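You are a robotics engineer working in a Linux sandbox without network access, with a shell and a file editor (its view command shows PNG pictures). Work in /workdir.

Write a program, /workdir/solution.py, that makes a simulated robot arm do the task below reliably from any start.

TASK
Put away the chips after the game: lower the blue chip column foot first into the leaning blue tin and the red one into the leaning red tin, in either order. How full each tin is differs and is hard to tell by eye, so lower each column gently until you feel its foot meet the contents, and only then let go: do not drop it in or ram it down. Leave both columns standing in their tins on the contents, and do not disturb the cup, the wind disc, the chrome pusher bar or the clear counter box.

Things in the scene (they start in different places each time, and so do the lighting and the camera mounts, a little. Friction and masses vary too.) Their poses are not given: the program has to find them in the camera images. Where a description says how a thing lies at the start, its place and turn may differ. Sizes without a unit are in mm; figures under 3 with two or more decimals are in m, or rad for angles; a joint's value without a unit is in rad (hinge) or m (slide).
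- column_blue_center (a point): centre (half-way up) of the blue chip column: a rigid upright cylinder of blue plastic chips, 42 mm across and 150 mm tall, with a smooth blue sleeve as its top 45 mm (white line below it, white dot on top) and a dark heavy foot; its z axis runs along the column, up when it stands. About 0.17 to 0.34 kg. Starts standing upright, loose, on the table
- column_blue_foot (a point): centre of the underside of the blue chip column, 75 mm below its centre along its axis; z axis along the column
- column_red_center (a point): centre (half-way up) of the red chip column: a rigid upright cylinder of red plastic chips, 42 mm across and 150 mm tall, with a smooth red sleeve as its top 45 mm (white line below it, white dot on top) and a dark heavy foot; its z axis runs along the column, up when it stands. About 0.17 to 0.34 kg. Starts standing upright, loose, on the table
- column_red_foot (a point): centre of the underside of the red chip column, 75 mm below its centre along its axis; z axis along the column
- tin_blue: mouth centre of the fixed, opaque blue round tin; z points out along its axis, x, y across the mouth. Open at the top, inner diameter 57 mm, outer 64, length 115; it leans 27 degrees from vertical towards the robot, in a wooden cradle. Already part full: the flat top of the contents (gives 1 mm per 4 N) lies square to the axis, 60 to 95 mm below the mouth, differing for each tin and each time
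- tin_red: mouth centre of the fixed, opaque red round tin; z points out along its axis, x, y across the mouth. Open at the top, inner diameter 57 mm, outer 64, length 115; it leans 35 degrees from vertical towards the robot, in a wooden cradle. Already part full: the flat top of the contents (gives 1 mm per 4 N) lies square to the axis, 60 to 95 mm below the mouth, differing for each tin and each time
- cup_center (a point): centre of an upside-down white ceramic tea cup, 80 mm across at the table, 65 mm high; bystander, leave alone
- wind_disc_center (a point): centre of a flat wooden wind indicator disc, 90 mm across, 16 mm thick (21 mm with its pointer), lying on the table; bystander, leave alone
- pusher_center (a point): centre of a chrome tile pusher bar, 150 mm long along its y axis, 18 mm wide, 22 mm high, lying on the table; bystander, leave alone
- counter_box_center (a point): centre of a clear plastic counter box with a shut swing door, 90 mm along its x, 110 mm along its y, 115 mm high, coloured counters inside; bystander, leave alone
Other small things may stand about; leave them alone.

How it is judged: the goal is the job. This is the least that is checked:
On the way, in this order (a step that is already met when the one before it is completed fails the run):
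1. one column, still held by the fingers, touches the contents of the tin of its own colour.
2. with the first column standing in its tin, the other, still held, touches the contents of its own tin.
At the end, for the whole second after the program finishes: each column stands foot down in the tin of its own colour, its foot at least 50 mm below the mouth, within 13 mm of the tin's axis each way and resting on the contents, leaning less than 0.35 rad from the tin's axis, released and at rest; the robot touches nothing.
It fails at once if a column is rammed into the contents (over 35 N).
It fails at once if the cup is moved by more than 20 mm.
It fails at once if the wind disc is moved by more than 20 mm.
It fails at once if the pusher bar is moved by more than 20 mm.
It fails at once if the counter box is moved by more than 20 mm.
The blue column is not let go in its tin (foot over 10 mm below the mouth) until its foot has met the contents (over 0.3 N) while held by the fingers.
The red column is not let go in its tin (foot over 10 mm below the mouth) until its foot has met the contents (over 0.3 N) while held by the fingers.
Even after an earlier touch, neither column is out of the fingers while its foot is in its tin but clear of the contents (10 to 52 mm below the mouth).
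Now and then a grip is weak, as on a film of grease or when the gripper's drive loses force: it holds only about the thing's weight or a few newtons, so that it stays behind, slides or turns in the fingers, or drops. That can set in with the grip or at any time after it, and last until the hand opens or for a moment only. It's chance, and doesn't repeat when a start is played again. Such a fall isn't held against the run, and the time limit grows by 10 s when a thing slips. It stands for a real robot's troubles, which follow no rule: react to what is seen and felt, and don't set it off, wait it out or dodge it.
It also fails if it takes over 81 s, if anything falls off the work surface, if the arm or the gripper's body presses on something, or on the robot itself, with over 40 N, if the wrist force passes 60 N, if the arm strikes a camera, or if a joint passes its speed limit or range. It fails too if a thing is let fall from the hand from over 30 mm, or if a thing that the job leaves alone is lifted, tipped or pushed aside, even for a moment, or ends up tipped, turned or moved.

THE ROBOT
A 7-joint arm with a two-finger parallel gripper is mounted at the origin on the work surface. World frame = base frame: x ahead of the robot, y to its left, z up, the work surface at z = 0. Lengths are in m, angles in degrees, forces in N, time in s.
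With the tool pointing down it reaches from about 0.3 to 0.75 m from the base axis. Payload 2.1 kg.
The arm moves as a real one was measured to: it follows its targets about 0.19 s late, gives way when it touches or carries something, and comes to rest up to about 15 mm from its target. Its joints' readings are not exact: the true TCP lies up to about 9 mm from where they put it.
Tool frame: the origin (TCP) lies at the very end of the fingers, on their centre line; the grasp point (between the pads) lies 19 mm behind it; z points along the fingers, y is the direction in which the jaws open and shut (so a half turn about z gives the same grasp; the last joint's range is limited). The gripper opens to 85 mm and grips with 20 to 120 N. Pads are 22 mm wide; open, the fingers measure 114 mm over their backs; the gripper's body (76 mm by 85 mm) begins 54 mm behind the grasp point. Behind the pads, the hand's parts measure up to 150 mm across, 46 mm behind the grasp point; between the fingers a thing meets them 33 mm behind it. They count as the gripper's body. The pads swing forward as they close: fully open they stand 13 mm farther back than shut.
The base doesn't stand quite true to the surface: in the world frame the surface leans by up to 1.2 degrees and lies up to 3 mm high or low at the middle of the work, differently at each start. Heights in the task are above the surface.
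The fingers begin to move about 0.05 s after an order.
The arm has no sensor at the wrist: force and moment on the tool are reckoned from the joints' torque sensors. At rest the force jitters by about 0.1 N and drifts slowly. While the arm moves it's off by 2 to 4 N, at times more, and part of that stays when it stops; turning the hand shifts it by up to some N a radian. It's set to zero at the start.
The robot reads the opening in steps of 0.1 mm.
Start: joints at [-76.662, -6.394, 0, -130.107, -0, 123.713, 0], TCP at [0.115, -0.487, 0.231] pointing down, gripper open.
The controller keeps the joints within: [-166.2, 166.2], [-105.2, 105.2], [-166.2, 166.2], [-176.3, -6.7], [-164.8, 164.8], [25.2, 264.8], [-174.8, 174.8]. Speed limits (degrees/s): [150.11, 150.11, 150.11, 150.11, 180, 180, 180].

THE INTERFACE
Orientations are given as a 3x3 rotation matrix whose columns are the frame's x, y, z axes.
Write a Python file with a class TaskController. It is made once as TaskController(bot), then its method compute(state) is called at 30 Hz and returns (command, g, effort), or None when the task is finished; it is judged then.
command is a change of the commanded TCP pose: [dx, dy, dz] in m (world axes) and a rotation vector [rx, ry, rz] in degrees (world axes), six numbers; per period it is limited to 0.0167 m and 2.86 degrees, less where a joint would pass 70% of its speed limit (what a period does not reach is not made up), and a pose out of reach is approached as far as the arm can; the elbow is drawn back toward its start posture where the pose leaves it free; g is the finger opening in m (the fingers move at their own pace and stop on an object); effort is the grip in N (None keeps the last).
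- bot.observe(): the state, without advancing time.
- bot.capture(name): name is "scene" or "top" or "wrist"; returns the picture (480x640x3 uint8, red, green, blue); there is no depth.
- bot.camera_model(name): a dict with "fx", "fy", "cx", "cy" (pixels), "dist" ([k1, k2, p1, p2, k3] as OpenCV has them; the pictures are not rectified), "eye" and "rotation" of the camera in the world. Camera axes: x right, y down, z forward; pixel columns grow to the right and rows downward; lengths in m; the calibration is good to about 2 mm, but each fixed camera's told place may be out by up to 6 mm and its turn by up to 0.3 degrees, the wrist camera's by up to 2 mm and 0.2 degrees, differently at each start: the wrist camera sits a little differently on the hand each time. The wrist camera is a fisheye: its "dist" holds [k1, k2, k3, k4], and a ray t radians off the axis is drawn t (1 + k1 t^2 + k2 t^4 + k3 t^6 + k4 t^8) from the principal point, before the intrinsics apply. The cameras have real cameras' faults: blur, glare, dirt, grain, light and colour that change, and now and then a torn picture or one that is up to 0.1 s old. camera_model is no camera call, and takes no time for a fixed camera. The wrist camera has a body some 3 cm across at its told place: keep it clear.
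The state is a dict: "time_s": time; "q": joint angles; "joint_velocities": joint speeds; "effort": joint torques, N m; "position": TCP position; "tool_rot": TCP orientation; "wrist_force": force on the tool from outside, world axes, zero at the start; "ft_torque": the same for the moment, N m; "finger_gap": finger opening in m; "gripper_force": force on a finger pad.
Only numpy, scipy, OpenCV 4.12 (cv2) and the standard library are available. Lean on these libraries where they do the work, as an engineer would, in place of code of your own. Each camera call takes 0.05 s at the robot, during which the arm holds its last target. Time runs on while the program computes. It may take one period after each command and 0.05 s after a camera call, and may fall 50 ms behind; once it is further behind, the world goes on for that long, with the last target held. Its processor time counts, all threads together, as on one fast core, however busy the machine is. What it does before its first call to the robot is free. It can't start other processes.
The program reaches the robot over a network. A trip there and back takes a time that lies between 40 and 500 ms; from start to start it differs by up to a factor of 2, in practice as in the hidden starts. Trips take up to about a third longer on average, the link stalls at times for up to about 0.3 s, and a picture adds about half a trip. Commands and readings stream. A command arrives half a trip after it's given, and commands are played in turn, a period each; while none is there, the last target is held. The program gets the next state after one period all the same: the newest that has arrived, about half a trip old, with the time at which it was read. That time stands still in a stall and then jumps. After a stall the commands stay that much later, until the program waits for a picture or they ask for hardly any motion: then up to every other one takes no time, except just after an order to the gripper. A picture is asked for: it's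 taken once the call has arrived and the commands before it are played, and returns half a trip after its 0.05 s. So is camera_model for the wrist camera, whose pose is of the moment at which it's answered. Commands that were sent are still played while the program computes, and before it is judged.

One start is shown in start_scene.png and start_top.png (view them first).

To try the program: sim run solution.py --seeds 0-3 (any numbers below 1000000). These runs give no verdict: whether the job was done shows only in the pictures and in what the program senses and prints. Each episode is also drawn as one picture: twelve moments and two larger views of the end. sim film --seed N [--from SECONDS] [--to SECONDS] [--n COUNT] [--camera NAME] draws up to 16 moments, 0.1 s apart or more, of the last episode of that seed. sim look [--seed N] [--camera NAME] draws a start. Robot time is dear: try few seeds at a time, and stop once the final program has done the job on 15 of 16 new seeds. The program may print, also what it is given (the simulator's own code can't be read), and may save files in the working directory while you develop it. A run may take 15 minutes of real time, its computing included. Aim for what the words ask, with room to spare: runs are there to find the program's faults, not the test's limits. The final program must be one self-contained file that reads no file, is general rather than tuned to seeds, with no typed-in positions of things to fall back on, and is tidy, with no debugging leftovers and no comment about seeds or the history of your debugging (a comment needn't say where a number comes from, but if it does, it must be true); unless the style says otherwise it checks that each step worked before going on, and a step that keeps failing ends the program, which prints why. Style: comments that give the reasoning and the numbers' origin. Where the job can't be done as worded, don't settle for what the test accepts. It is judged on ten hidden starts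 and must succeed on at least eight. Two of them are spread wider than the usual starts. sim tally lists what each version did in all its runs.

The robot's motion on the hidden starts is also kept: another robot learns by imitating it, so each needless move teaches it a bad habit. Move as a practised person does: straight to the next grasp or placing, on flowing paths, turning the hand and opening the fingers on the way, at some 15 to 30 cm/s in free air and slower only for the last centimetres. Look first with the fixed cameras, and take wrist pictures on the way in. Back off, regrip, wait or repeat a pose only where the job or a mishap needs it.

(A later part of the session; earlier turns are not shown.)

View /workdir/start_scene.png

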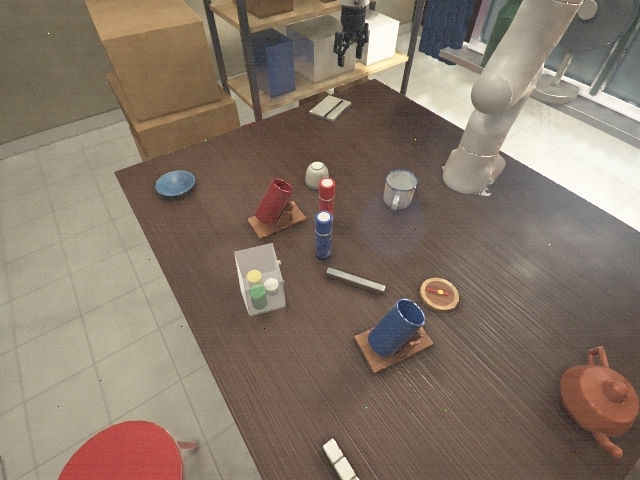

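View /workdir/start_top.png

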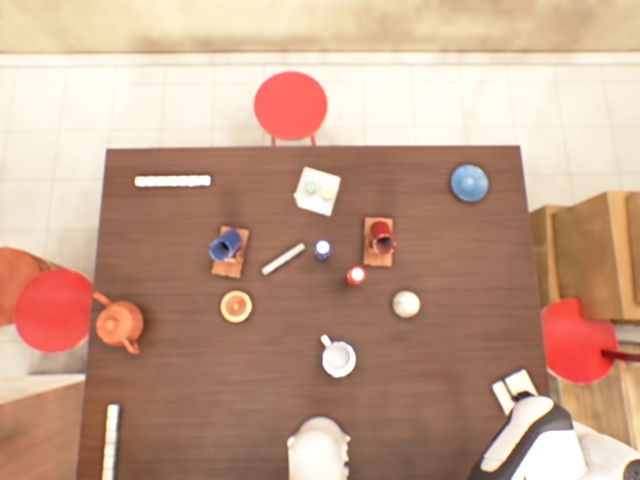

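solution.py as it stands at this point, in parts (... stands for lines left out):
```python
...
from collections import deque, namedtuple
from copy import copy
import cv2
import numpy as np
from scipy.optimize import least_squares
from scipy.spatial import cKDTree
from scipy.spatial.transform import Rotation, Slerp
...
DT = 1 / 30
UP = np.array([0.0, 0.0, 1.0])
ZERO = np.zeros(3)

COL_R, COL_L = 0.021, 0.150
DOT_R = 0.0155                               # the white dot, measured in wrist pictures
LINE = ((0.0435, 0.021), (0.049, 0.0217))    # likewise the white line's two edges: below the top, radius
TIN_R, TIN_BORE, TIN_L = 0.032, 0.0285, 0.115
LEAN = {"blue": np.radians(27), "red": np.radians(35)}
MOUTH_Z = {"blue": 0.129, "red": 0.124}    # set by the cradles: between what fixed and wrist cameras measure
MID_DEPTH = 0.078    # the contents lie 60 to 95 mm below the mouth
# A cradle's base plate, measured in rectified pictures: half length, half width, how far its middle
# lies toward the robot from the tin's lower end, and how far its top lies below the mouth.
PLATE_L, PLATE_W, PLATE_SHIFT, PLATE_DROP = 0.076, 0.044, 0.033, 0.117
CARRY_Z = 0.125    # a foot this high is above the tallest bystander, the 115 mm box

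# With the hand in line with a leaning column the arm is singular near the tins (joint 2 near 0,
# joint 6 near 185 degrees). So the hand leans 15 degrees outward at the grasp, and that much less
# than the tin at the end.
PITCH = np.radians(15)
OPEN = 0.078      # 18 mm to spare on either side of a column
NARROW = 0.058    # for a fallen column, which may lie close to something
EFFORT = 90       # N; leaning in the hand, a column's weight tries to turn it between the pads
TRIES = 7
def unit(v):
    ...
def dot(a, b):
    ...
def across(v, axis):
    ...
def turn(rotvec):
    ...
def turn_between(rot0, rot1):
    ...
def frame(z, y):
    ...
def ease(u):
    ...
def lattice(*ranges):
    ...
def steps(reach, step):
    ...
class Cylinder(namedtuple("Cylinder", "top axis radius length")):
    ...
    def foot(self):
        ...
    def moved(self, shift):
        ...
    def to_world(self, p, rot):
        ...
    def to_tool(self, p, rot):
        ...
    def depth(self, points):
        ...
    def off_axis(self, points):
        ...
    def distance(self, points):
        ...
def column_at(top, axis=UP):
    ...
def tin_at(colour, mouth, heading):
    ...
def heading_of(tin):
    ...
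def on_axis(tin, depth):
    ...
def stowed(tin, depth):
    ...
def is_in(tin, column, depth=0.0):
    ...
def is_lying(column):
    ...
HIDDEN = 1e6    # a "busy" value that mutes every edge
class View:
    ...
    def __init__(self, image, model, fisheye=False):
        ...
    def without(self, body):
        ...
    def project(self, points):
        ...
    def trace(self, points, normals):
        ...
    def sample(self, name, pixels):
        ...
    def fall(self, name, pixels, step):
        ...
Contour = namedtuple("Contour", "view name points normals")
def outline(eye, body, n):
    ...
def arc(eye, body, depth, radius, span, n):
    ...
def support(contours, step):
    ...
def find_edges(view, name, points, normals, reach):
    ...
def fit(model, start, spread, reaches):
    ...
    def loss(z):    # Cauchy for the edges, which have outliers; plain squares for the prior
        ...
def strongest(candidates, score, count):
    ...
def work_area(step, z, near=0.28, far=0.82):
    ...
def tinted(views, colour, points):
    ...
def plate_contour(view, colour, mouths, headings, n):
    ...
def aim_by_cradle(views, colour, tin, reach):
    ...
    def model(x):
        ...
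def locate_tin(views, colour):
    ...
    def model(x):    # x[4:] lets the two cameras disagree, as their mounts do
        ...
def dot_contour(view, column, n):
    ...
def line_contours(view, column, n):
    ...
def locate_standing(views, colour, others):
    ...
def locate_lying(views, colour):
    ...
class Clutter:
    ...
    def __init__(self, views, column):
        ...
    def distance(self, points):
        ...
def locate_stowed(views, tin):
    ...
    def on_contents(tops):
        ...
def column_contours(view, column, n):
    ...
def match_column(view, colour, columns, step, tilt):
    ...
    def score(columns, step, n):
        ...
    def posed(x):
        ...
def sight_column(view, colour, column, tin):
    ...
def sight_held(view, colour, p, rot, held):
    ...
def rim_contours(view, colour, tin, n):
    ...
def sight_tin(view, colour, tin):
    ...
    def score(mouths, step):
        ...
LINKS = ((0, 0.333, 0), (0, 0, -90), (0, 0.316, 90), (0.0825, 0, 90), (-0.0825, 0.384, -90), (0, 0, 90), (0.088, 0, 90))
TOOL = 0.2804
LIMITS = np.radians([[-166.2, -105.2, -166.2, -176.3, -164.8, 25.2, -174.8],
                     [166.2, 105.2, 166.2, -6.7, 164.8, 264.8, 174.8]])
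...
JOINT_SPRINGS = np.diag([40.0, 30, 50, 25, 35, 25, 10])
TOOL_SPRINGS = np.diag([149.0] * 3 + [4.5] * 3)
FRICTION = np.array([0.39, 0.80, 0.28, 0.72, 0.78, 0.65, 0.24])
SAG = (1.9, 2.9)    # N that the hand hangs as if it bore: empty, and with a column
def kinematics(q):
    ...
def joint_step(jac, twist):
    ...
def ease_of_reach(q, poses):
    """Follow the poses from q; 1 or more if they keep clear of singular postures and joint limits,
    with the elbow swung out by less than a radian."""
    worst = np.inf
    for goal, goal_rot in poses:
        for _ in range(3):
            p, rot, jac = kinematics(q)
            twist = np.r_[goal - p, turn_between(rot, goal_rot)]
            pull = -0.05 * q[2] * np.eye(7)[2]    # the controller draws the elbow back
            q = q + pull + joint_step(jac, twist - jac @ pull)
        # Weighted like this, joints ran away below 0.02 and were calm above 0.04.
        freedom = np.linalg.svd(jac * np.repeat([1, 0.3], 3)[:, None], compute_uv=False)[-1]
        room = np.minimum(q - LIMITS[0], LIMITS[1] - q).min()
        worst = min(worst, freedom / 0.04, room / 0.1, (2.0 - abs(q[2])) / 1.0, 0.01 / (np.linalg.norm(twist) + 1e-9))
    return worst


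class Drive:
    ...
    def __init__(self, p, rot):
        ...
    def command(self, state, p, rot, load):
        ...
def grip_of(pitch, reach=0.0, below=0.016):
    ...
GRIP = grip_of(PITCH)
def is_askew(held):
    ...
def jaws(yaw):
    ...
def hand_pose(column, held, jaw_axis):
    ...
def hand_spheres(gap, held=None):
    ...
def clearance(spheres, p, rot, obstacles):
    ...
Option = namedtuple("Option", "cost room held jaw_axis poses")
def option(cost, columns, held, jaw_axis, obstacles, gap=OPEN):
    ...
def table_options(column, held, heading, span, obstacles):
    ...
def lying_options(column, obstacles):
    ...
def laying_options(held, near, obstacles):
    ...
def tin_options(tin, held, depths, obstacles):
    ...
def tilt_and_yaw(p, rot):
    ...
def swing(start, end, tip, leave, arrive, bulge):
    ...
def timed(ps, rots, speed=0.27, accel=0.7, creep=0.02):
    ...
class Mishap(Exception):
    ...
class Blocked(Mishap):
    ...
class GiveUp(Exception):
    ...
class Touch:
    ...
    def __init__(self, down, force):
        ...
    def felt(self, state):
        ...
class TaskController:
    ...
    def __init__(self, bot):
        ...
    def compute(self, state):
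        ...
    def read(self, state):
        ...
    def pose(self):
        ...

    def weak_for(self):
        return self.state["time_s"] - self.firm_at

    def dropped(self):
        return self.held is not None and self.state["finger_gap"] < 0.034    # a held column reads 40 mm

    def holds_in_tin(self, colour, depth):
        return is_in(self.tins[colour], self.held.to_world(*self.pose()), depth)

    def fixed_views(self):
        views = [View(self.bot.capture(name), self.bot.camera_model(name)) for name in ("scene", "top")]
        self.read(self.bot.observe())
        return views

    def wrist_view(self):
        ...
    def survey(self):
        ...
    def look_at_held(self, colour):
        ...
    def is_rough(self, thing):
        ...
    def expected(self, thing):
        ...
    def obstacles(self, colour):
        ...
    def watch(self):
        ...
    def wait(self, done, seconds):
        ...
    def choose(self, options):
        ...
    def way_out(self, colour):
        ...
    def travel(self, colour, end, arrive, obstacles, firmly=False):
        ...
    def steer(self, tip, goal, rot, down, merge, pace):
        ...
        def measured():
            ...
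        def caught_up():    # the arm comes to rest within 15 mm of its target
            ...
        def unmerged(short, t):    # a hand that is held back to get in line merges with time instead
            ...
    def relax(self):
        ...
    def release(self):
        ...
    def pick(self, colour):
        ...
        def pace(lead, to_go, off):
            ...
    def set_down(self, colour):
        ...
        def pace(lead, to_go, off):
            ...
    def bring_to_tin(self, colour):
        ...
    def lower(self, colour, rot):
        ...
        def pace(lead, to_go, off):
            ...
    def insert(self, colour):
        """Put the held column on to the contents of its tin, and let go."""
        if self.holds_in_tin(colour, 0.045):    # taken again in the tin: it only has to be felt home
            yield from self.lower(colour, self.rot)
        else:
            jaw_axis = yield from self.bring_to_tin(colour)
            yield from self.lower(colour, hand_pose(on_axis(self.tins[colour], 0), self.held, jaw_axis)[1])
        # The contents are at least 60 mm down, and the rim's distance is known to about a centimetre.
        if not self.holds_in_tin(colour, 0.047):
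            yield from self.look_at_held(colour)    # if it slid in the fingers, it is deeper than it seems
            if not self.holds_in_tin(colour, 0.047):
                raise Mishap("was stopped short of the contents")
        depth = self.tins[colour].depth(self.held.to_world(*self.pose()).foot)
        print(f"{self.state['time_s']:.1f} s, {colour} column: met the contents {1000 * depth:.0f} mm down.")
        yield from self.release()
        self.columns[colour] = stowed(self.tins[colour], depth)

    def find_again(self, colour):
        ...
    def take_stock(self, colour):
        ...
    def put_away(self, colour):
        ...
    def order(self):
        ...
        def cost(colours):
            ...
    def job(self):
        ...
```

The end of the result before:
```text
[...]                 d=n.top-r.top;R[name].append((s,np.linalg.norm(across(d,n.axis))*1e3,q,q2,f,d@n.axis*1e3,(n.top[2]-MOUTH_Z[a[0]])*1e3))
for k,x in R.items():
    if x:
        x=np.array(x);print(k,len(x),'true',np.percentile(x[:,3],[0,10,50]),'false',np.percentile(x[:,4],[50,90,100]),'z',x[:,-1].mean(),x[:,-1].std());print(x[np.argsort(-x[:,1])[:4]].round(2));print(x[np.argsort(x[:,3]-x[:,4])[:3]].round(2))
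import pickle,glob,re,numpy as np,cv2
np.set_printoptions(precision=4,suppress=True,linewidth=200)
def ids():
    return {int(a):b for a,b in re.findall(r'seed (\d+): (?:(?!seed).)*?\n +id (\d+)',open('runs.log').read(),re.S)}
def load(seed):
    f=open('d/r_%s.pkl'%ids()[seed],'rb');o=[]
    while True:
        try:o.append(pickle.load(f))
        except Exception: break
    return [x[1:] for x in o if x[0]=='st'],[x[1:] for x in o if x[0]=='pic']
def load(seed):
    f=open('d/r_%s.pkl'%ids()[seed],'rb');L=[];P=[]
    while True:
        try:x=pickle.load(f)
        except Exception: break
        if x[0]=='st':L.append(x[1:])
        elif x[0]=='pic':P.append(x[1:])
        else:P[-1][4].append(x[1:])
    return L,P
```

```bash
cd /workdir && python3 - <<'E'
exec(open('edl.py').read())
rep('''MID_DEPTH = 0.078    # the contents lie 60 to 95 mm below the mouth
''','''MID_DEPTH = 0.078    # the contents lie 60 to 95 mm below the mouth
WELL_IN = 0.040      # a halt deeper than this is the contents: 60 mm, less 20 for error in the rim's distance
''')
rep('''    def holds_in_tin(self, colour, depth):
        return is_in(self.tins[colour], self.held.to_world(*self.pose()), depth)
''','''    def holds_in_tin(self, colour):
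        return is_in(self.tins[colour], self.held.to_world(*self.pose()), WELL_IN)
''')
rep("self.holds_in_tin(colour, 0.045)","self.holds_in_tin(colour)")
rep('''        # The contents are at least 60 mm down, and the rim's distance is known to about a centimetre.
''','')
s=s.replace("self.holds_in_tin(colour, 0.047)","self.holds_in_tin(colour)")
rep("# Weighted like this, joints ran away below 0.02 and were calm above 0.04.","# Measured with this weighting, the joints race below 0.02 and are calm above 0.04.")
save()
E
grep -n "holds_in_tin" solution.py; grep -n -i -E "seed|debug|dbg|open\(" solution.py; sim run solution.py --seeds 110-117 | tee -a final.log | grep -v drawn
```

```text
832:    def holds_in_tin(self, colour):
1138:        if self.holds_in_tin(colour):    # taken again in the tin: it only has to be felt home
1143:        if not self.holds_in_tin(colour):
1145:            if not self.holds_in_tin(colour):
seed 110: ran (24.68 s, 0.49 s of it while the program computed)
  peaks (forces smoothed over 0.04 s; joint_speed as a share of its limit): {'wrist_N': 6.87, 'joint_speed': 0.26}
  printed:
    11.3 s, blue column: met the contents 76 mm down.
    22.1 s, red column: met the contents 78 mm down.
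    Both columns were let go on the contents of their tins.
seed 111: ran (24.79 s, 0.44 s of it while the program computed)
  peaks (forces smoothed over 0.04 s; joint_speed as a share of its limit): {'wrist_N': 7.38, 'joint_speed': 0.31}
  printed:
    11.9 s, blue column: met the contents 91 mm down.
    22.1 s, red column: met the contents 79 mm down.
    Both columns were let go on the contents of their tins.
seed 112: ran (27.01 s, 0.42 s of it while the program computed)
  peaks (forces smoothed over 0.04 s; joint_speed as a share of its limit): {'wrist_N': 8.29, 'joint_speed': 0.39}
  printed:
    12.4 s, red column: met the contents 94 mm down.
    24.5 s, blue column: met the contents 72 mm down.
    Both columns were let go on the contents of their tins.
seed 113: ran (23.01 s, 0.42 s of it while the program computed)
  peaks (forces smoothed over 0.04 s; joint_speed as a share of its limit): {'wrist_N': 6.16, 'joint_speed': 0.28}
  printed:
    10.7 s, blue column: met the contents 66 mm down.
    20.6 s, red column: met the contents 75 mm down.
    Both columns were let go on the contents of their tins.
seed 114: ran (23.83 s, 0.45 s of it while the program computed)
  peaks (forces smoothed over 0.04 s; joint_speed as a share of its limit): {'wrist_N': 6.7, 'joint_speed': 0.42}
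  printed:
    11.6 s, red column: met the contents 87 mm down.
    21.4 s, blue column: met the contents 92 mm down.
    Both columns were let go on the contents of their tins.
seed 115: ran (23.77 s, 0.38 s of it while the program computed)
  peaks (forces smoothed over 0.04 s; joint_speed as a share of its limit): {'wrist_N': 8.35, 'joint_speed': 0.36}
  printed:
    10.9 s, blue column: met the contents 82 mm down.
    21.4 s, red column: met the contents 93 mm down.
    Both columns were let go on the contents of their tins.
seed 116: ran (24.94 s, 0.37 s of it while the program computed)
  peaks (forces smoothed over 0.04 s; joint_speed as a share of its limit): {'wrist_N': 9.42, 'joint_speed': 0.29}
  printed:
    11.8 s, blue column: met the contents 80 mm down.
    22.5 s, red column: met the contents 99 mm down.
    Both columns were let go on the contents of their tins.
seed 117: ran (23.96 s, 0.41 s of it while the program computed)
  peaks (forces smoothed over 0.04 s; joint_speed as a share of its limit): {'wrist_N': 6.99, 'joint_speed': 0.41}
  printed:
    10.2 s, red column: met the contents 63 mm down.
    21.3 s, blue column: met the contents 77 mm down.
    Both columns were let go on the contents of their tins.
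8 run
```

```bash
cd /workdir && sim run solution.py --seeds 118-125 | tee -a final.log | grep -v drawn; sim tally | tail -3; python3 - <<'E'
import cv2,glob,numpy as np,os
ims=[]
for s in range(110,126):
    f=max(glob.glob(f'pics/film_*_{s}.png'),key=os.path.getmtime);im=cv2.imread(f)
    a=np.hstack([im[40:200,40:260],im[490:650,940:1160]]);a=cv2.resize(a,None,fx=1.5,fy=1.5,interpolation=cv2.INTER_CUBIC)
    cv2.putText(a,str(s),(4,22),0,.7,(0,255,255),2);ims.append(a)
for k in (0,1): cv2.imwrite(f'pics/end{k}.png',np.vstack([np.hstack(ims[i:i+2]) for i in range(8*k,8*k+8,2)]))
E
```

```text
seed 118: ran (25.22 s, 0.42 s of it while the program computed)
  peaks (forces smoothed over 0.04 s; joint_speed as a share of its limit): {'wrist_N': 7.21, 'joint_speed': 0.33}
  printed:
    11.5 s, blue column: met the contents 64 mm down.
    22.8 s, red column: met the contents 90 mm down.
    Both columns were let go on the contents of their tins.
seed 119: ran (23.97 s, 0.44 s of it while the program computed)
  peaks (forces smoothed over 0.04 s; joint_speed as a share of its limit): {'wrist_N': 6.63, 'joint_speed': 0.4}
  printed:
    11.8 s, red column: met the contents 86 mm down.
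    21.4 s, blue column: met the contents 46 mm down.
    Both columns were let go on the contents of their tins.
seed 120: ran (28.82 s, 1.49 s of it while the program computed)
  peaks (forces smoothed over 0.04 s; joint_speed as a share of its limit): {'wrist_N': 8.83, 'joint_speed': 0.37}
  printed:
    8.5 s, red column: its tin's rim can't be made out.
    9.8 s, red column: its tin's rim can't be made out.
    11.1 s, red column: its tin's rim can't be made out.
    16.6 s, red column: met the contents 83 mm down.
    26.1 s, blue column: met the contents 76 mm down.
    Both columns were let go on the contents of their tins.
seed 121: ran (28.05 s, 0.62 s of it while the program computed)
  peaks (forces smoothed over 0.04 s; joint_speed as a share of its limit): {'wrist_N': 10.12, 'joint_speed': 0.26}
  printed:
    12.4 s, blue column: met the contents 98 mm down.
    21.2 s, red column: was stopped short of the contents.
    25.6 s, red column: met the contents 65 mm down.
    Both columns were let go on the contents of their tins.
seed 122: ran (24.54 s, 0.42 s of it while the program computed)
  peaks (forces smoothed over 0.04 s; joint_speed as a share of its limit): {'wrist_N': 8.51, 'joint_speed': 0.25}
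  printed:
    11.4 s, blue column: met the contents 63 mm down.
    21.9 s, red column: met the contents 95 mm down.
    Both columns were let go on the contents of their tins.
seed 123: ran (22.12 s, 0.41 s of it while the program computed)
  peaks (forces smoothed over 0.04 s; joint_speed as a share of its limit): {'wrist_N': 6.11, 'joint_speed': 0.36}
  printed:
    9.8 s, blue column: met the contents 62 mm down.
    19.7 s, red column: met the contents 76 mm down.
    Both columns were let go on the contents of their tins.
seed 124: ran (23.96 s, 0.47 s of it while the program computed)
  peaks (forces smoothed over 0.04 s; joint_speed as a share of its limit): {'wrist_N': 6.98, 'joint_speed': 0.36}
  printed:
    11.4 s, blue column: met the contents 83 mm down.
    21.5 s, red column: met the contents 82 mm down.
    Both columns were let go on the contents of their tins.
seed 125: ran (27.09 s, 0.6 s of it while the program computed)
  peaks (forces smoothed over 0.04 s; joint_speed as a share of its limit): {'wrist_N': 8.74, 'joint_speed': 0.4}
  printed:
    8.6 s, blue column: the grip gave way outside the tin.
    14.4 s, blue column: met the contents 89 mm down.
    24.4 s, red column: met the contents 74 mm down.
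    Both columns were let go on the contents of their tins.
8 run
version 20, solution.py: 10 runs, on seeds 100-109; peak wrist force 10 N, highest fall 2 mm, largest shift of a thing to be left alone 0 mm
version 21, x.py: 1 runs, on seeds 109; peak wrist force 8 N, highest fall 0 mm, largest shift of a thing to be left alone 0 mm
version 22, solution.py as it stands: 16 runs, on seeds 110-125; peak wrist force 10 N, highest fall 1 mm, largest shift of a thing to be left alone 0 mm
```

View /workdir/pics/end0.png

View /workdir/pics/end1.png

```bash
cd /workdir && sim film --seed 121 --from 19 --to 27 --n 16 --camera wrist; sim film --seed 120 --from 7 --to 17 --n 12 --camera wrist
```

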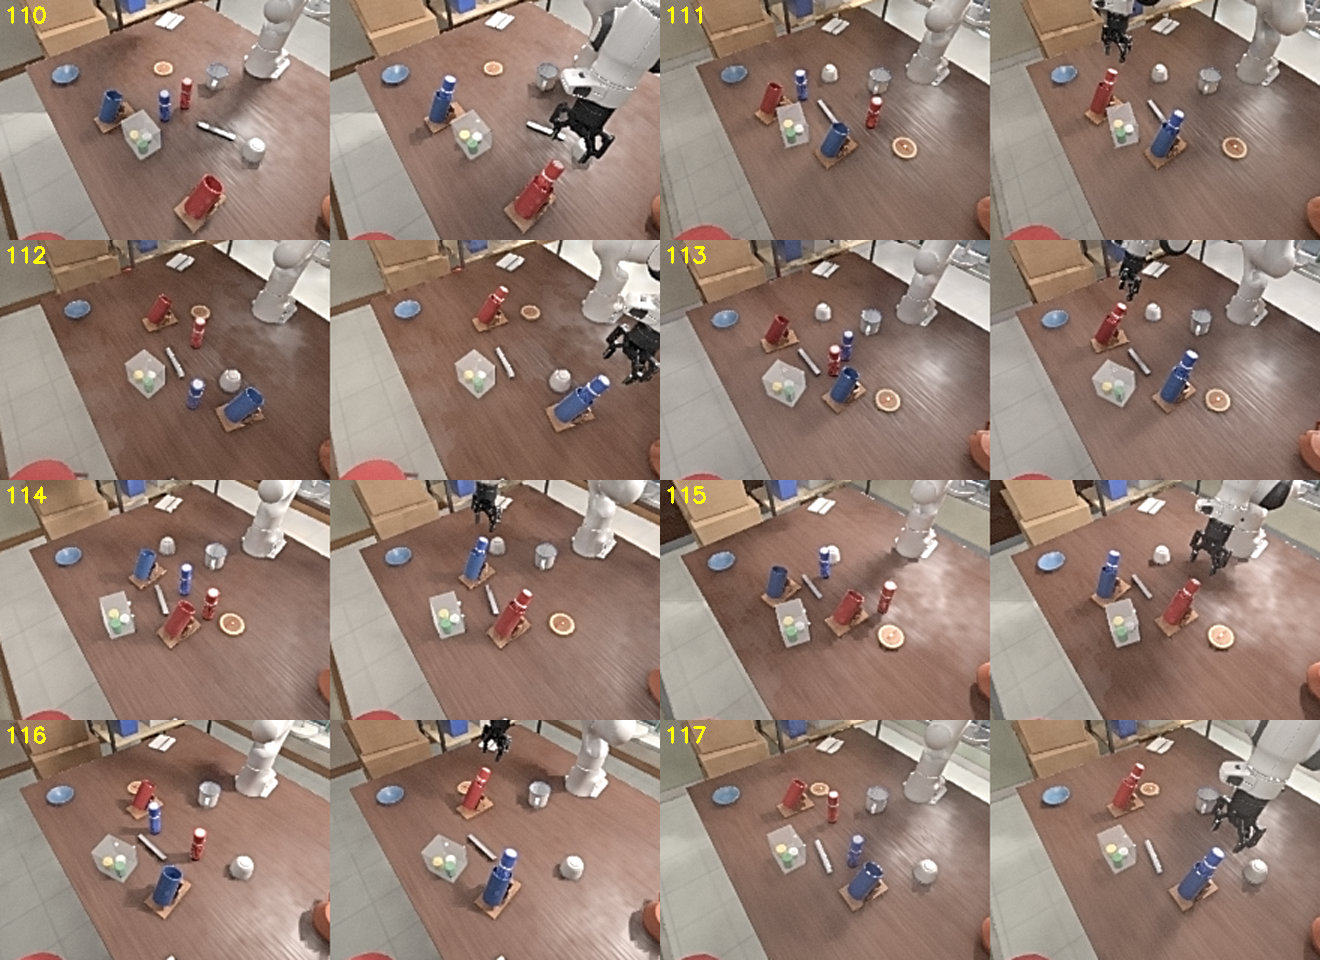

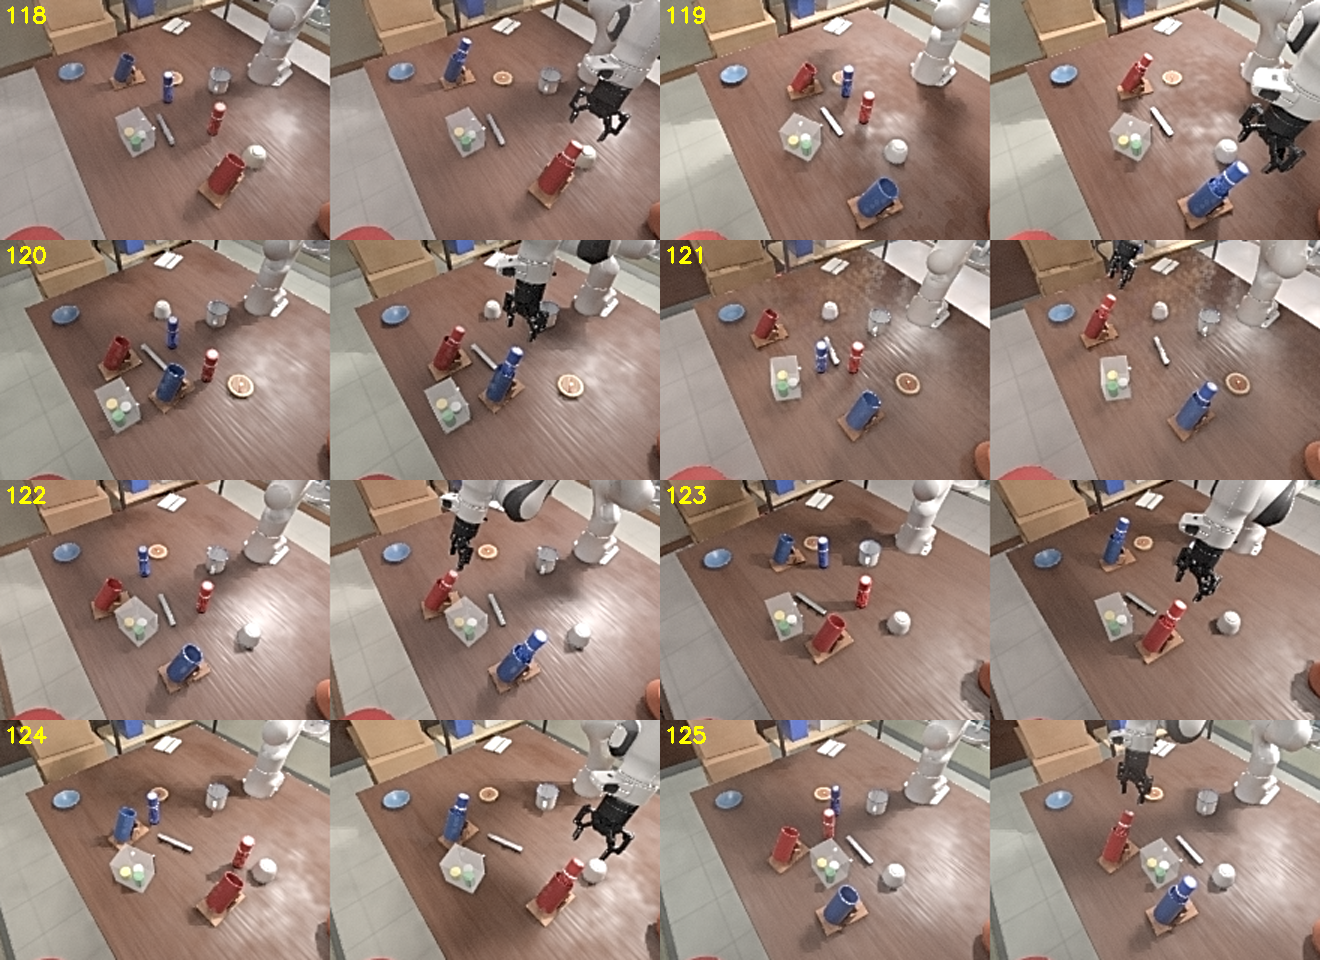

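```text
picture: /workdir/pics/part_5_121.png
picture: /workdir/pics/part_6_120.png
```

View /workdir/pics/part_5_121.png

View /workdir/pics/part_6_120.png

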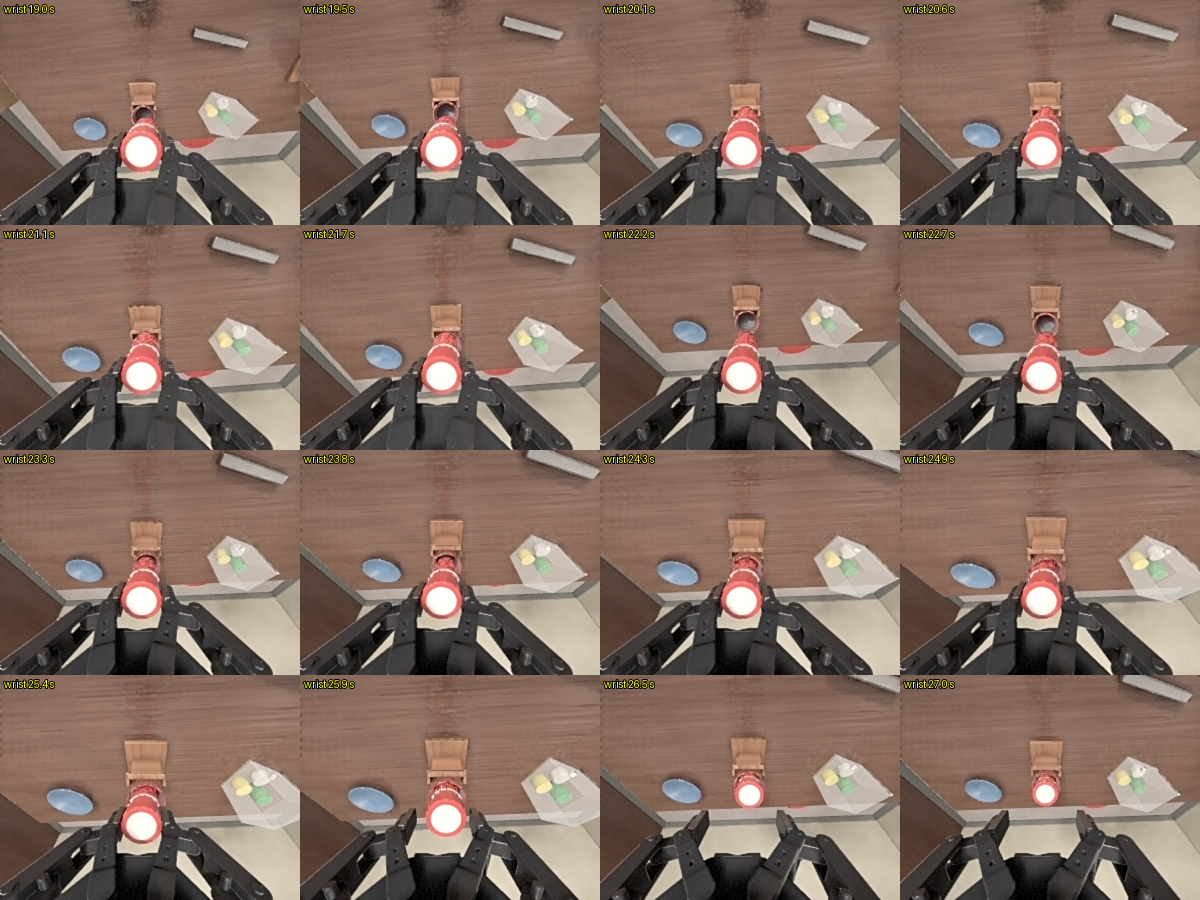

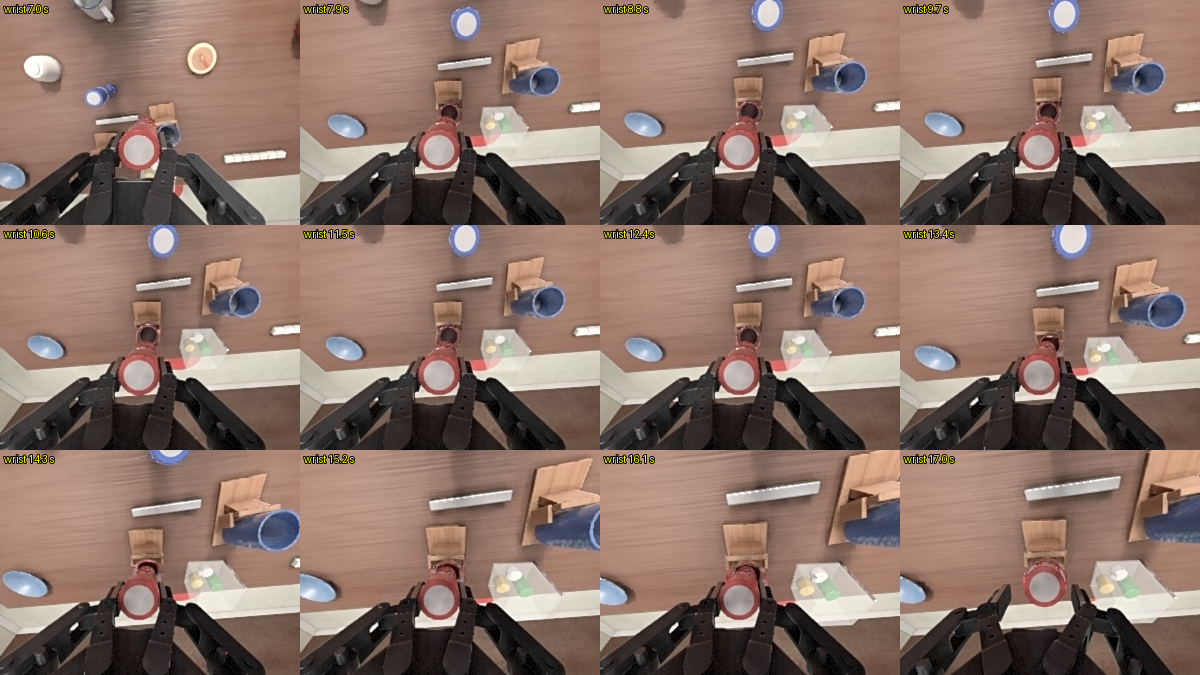

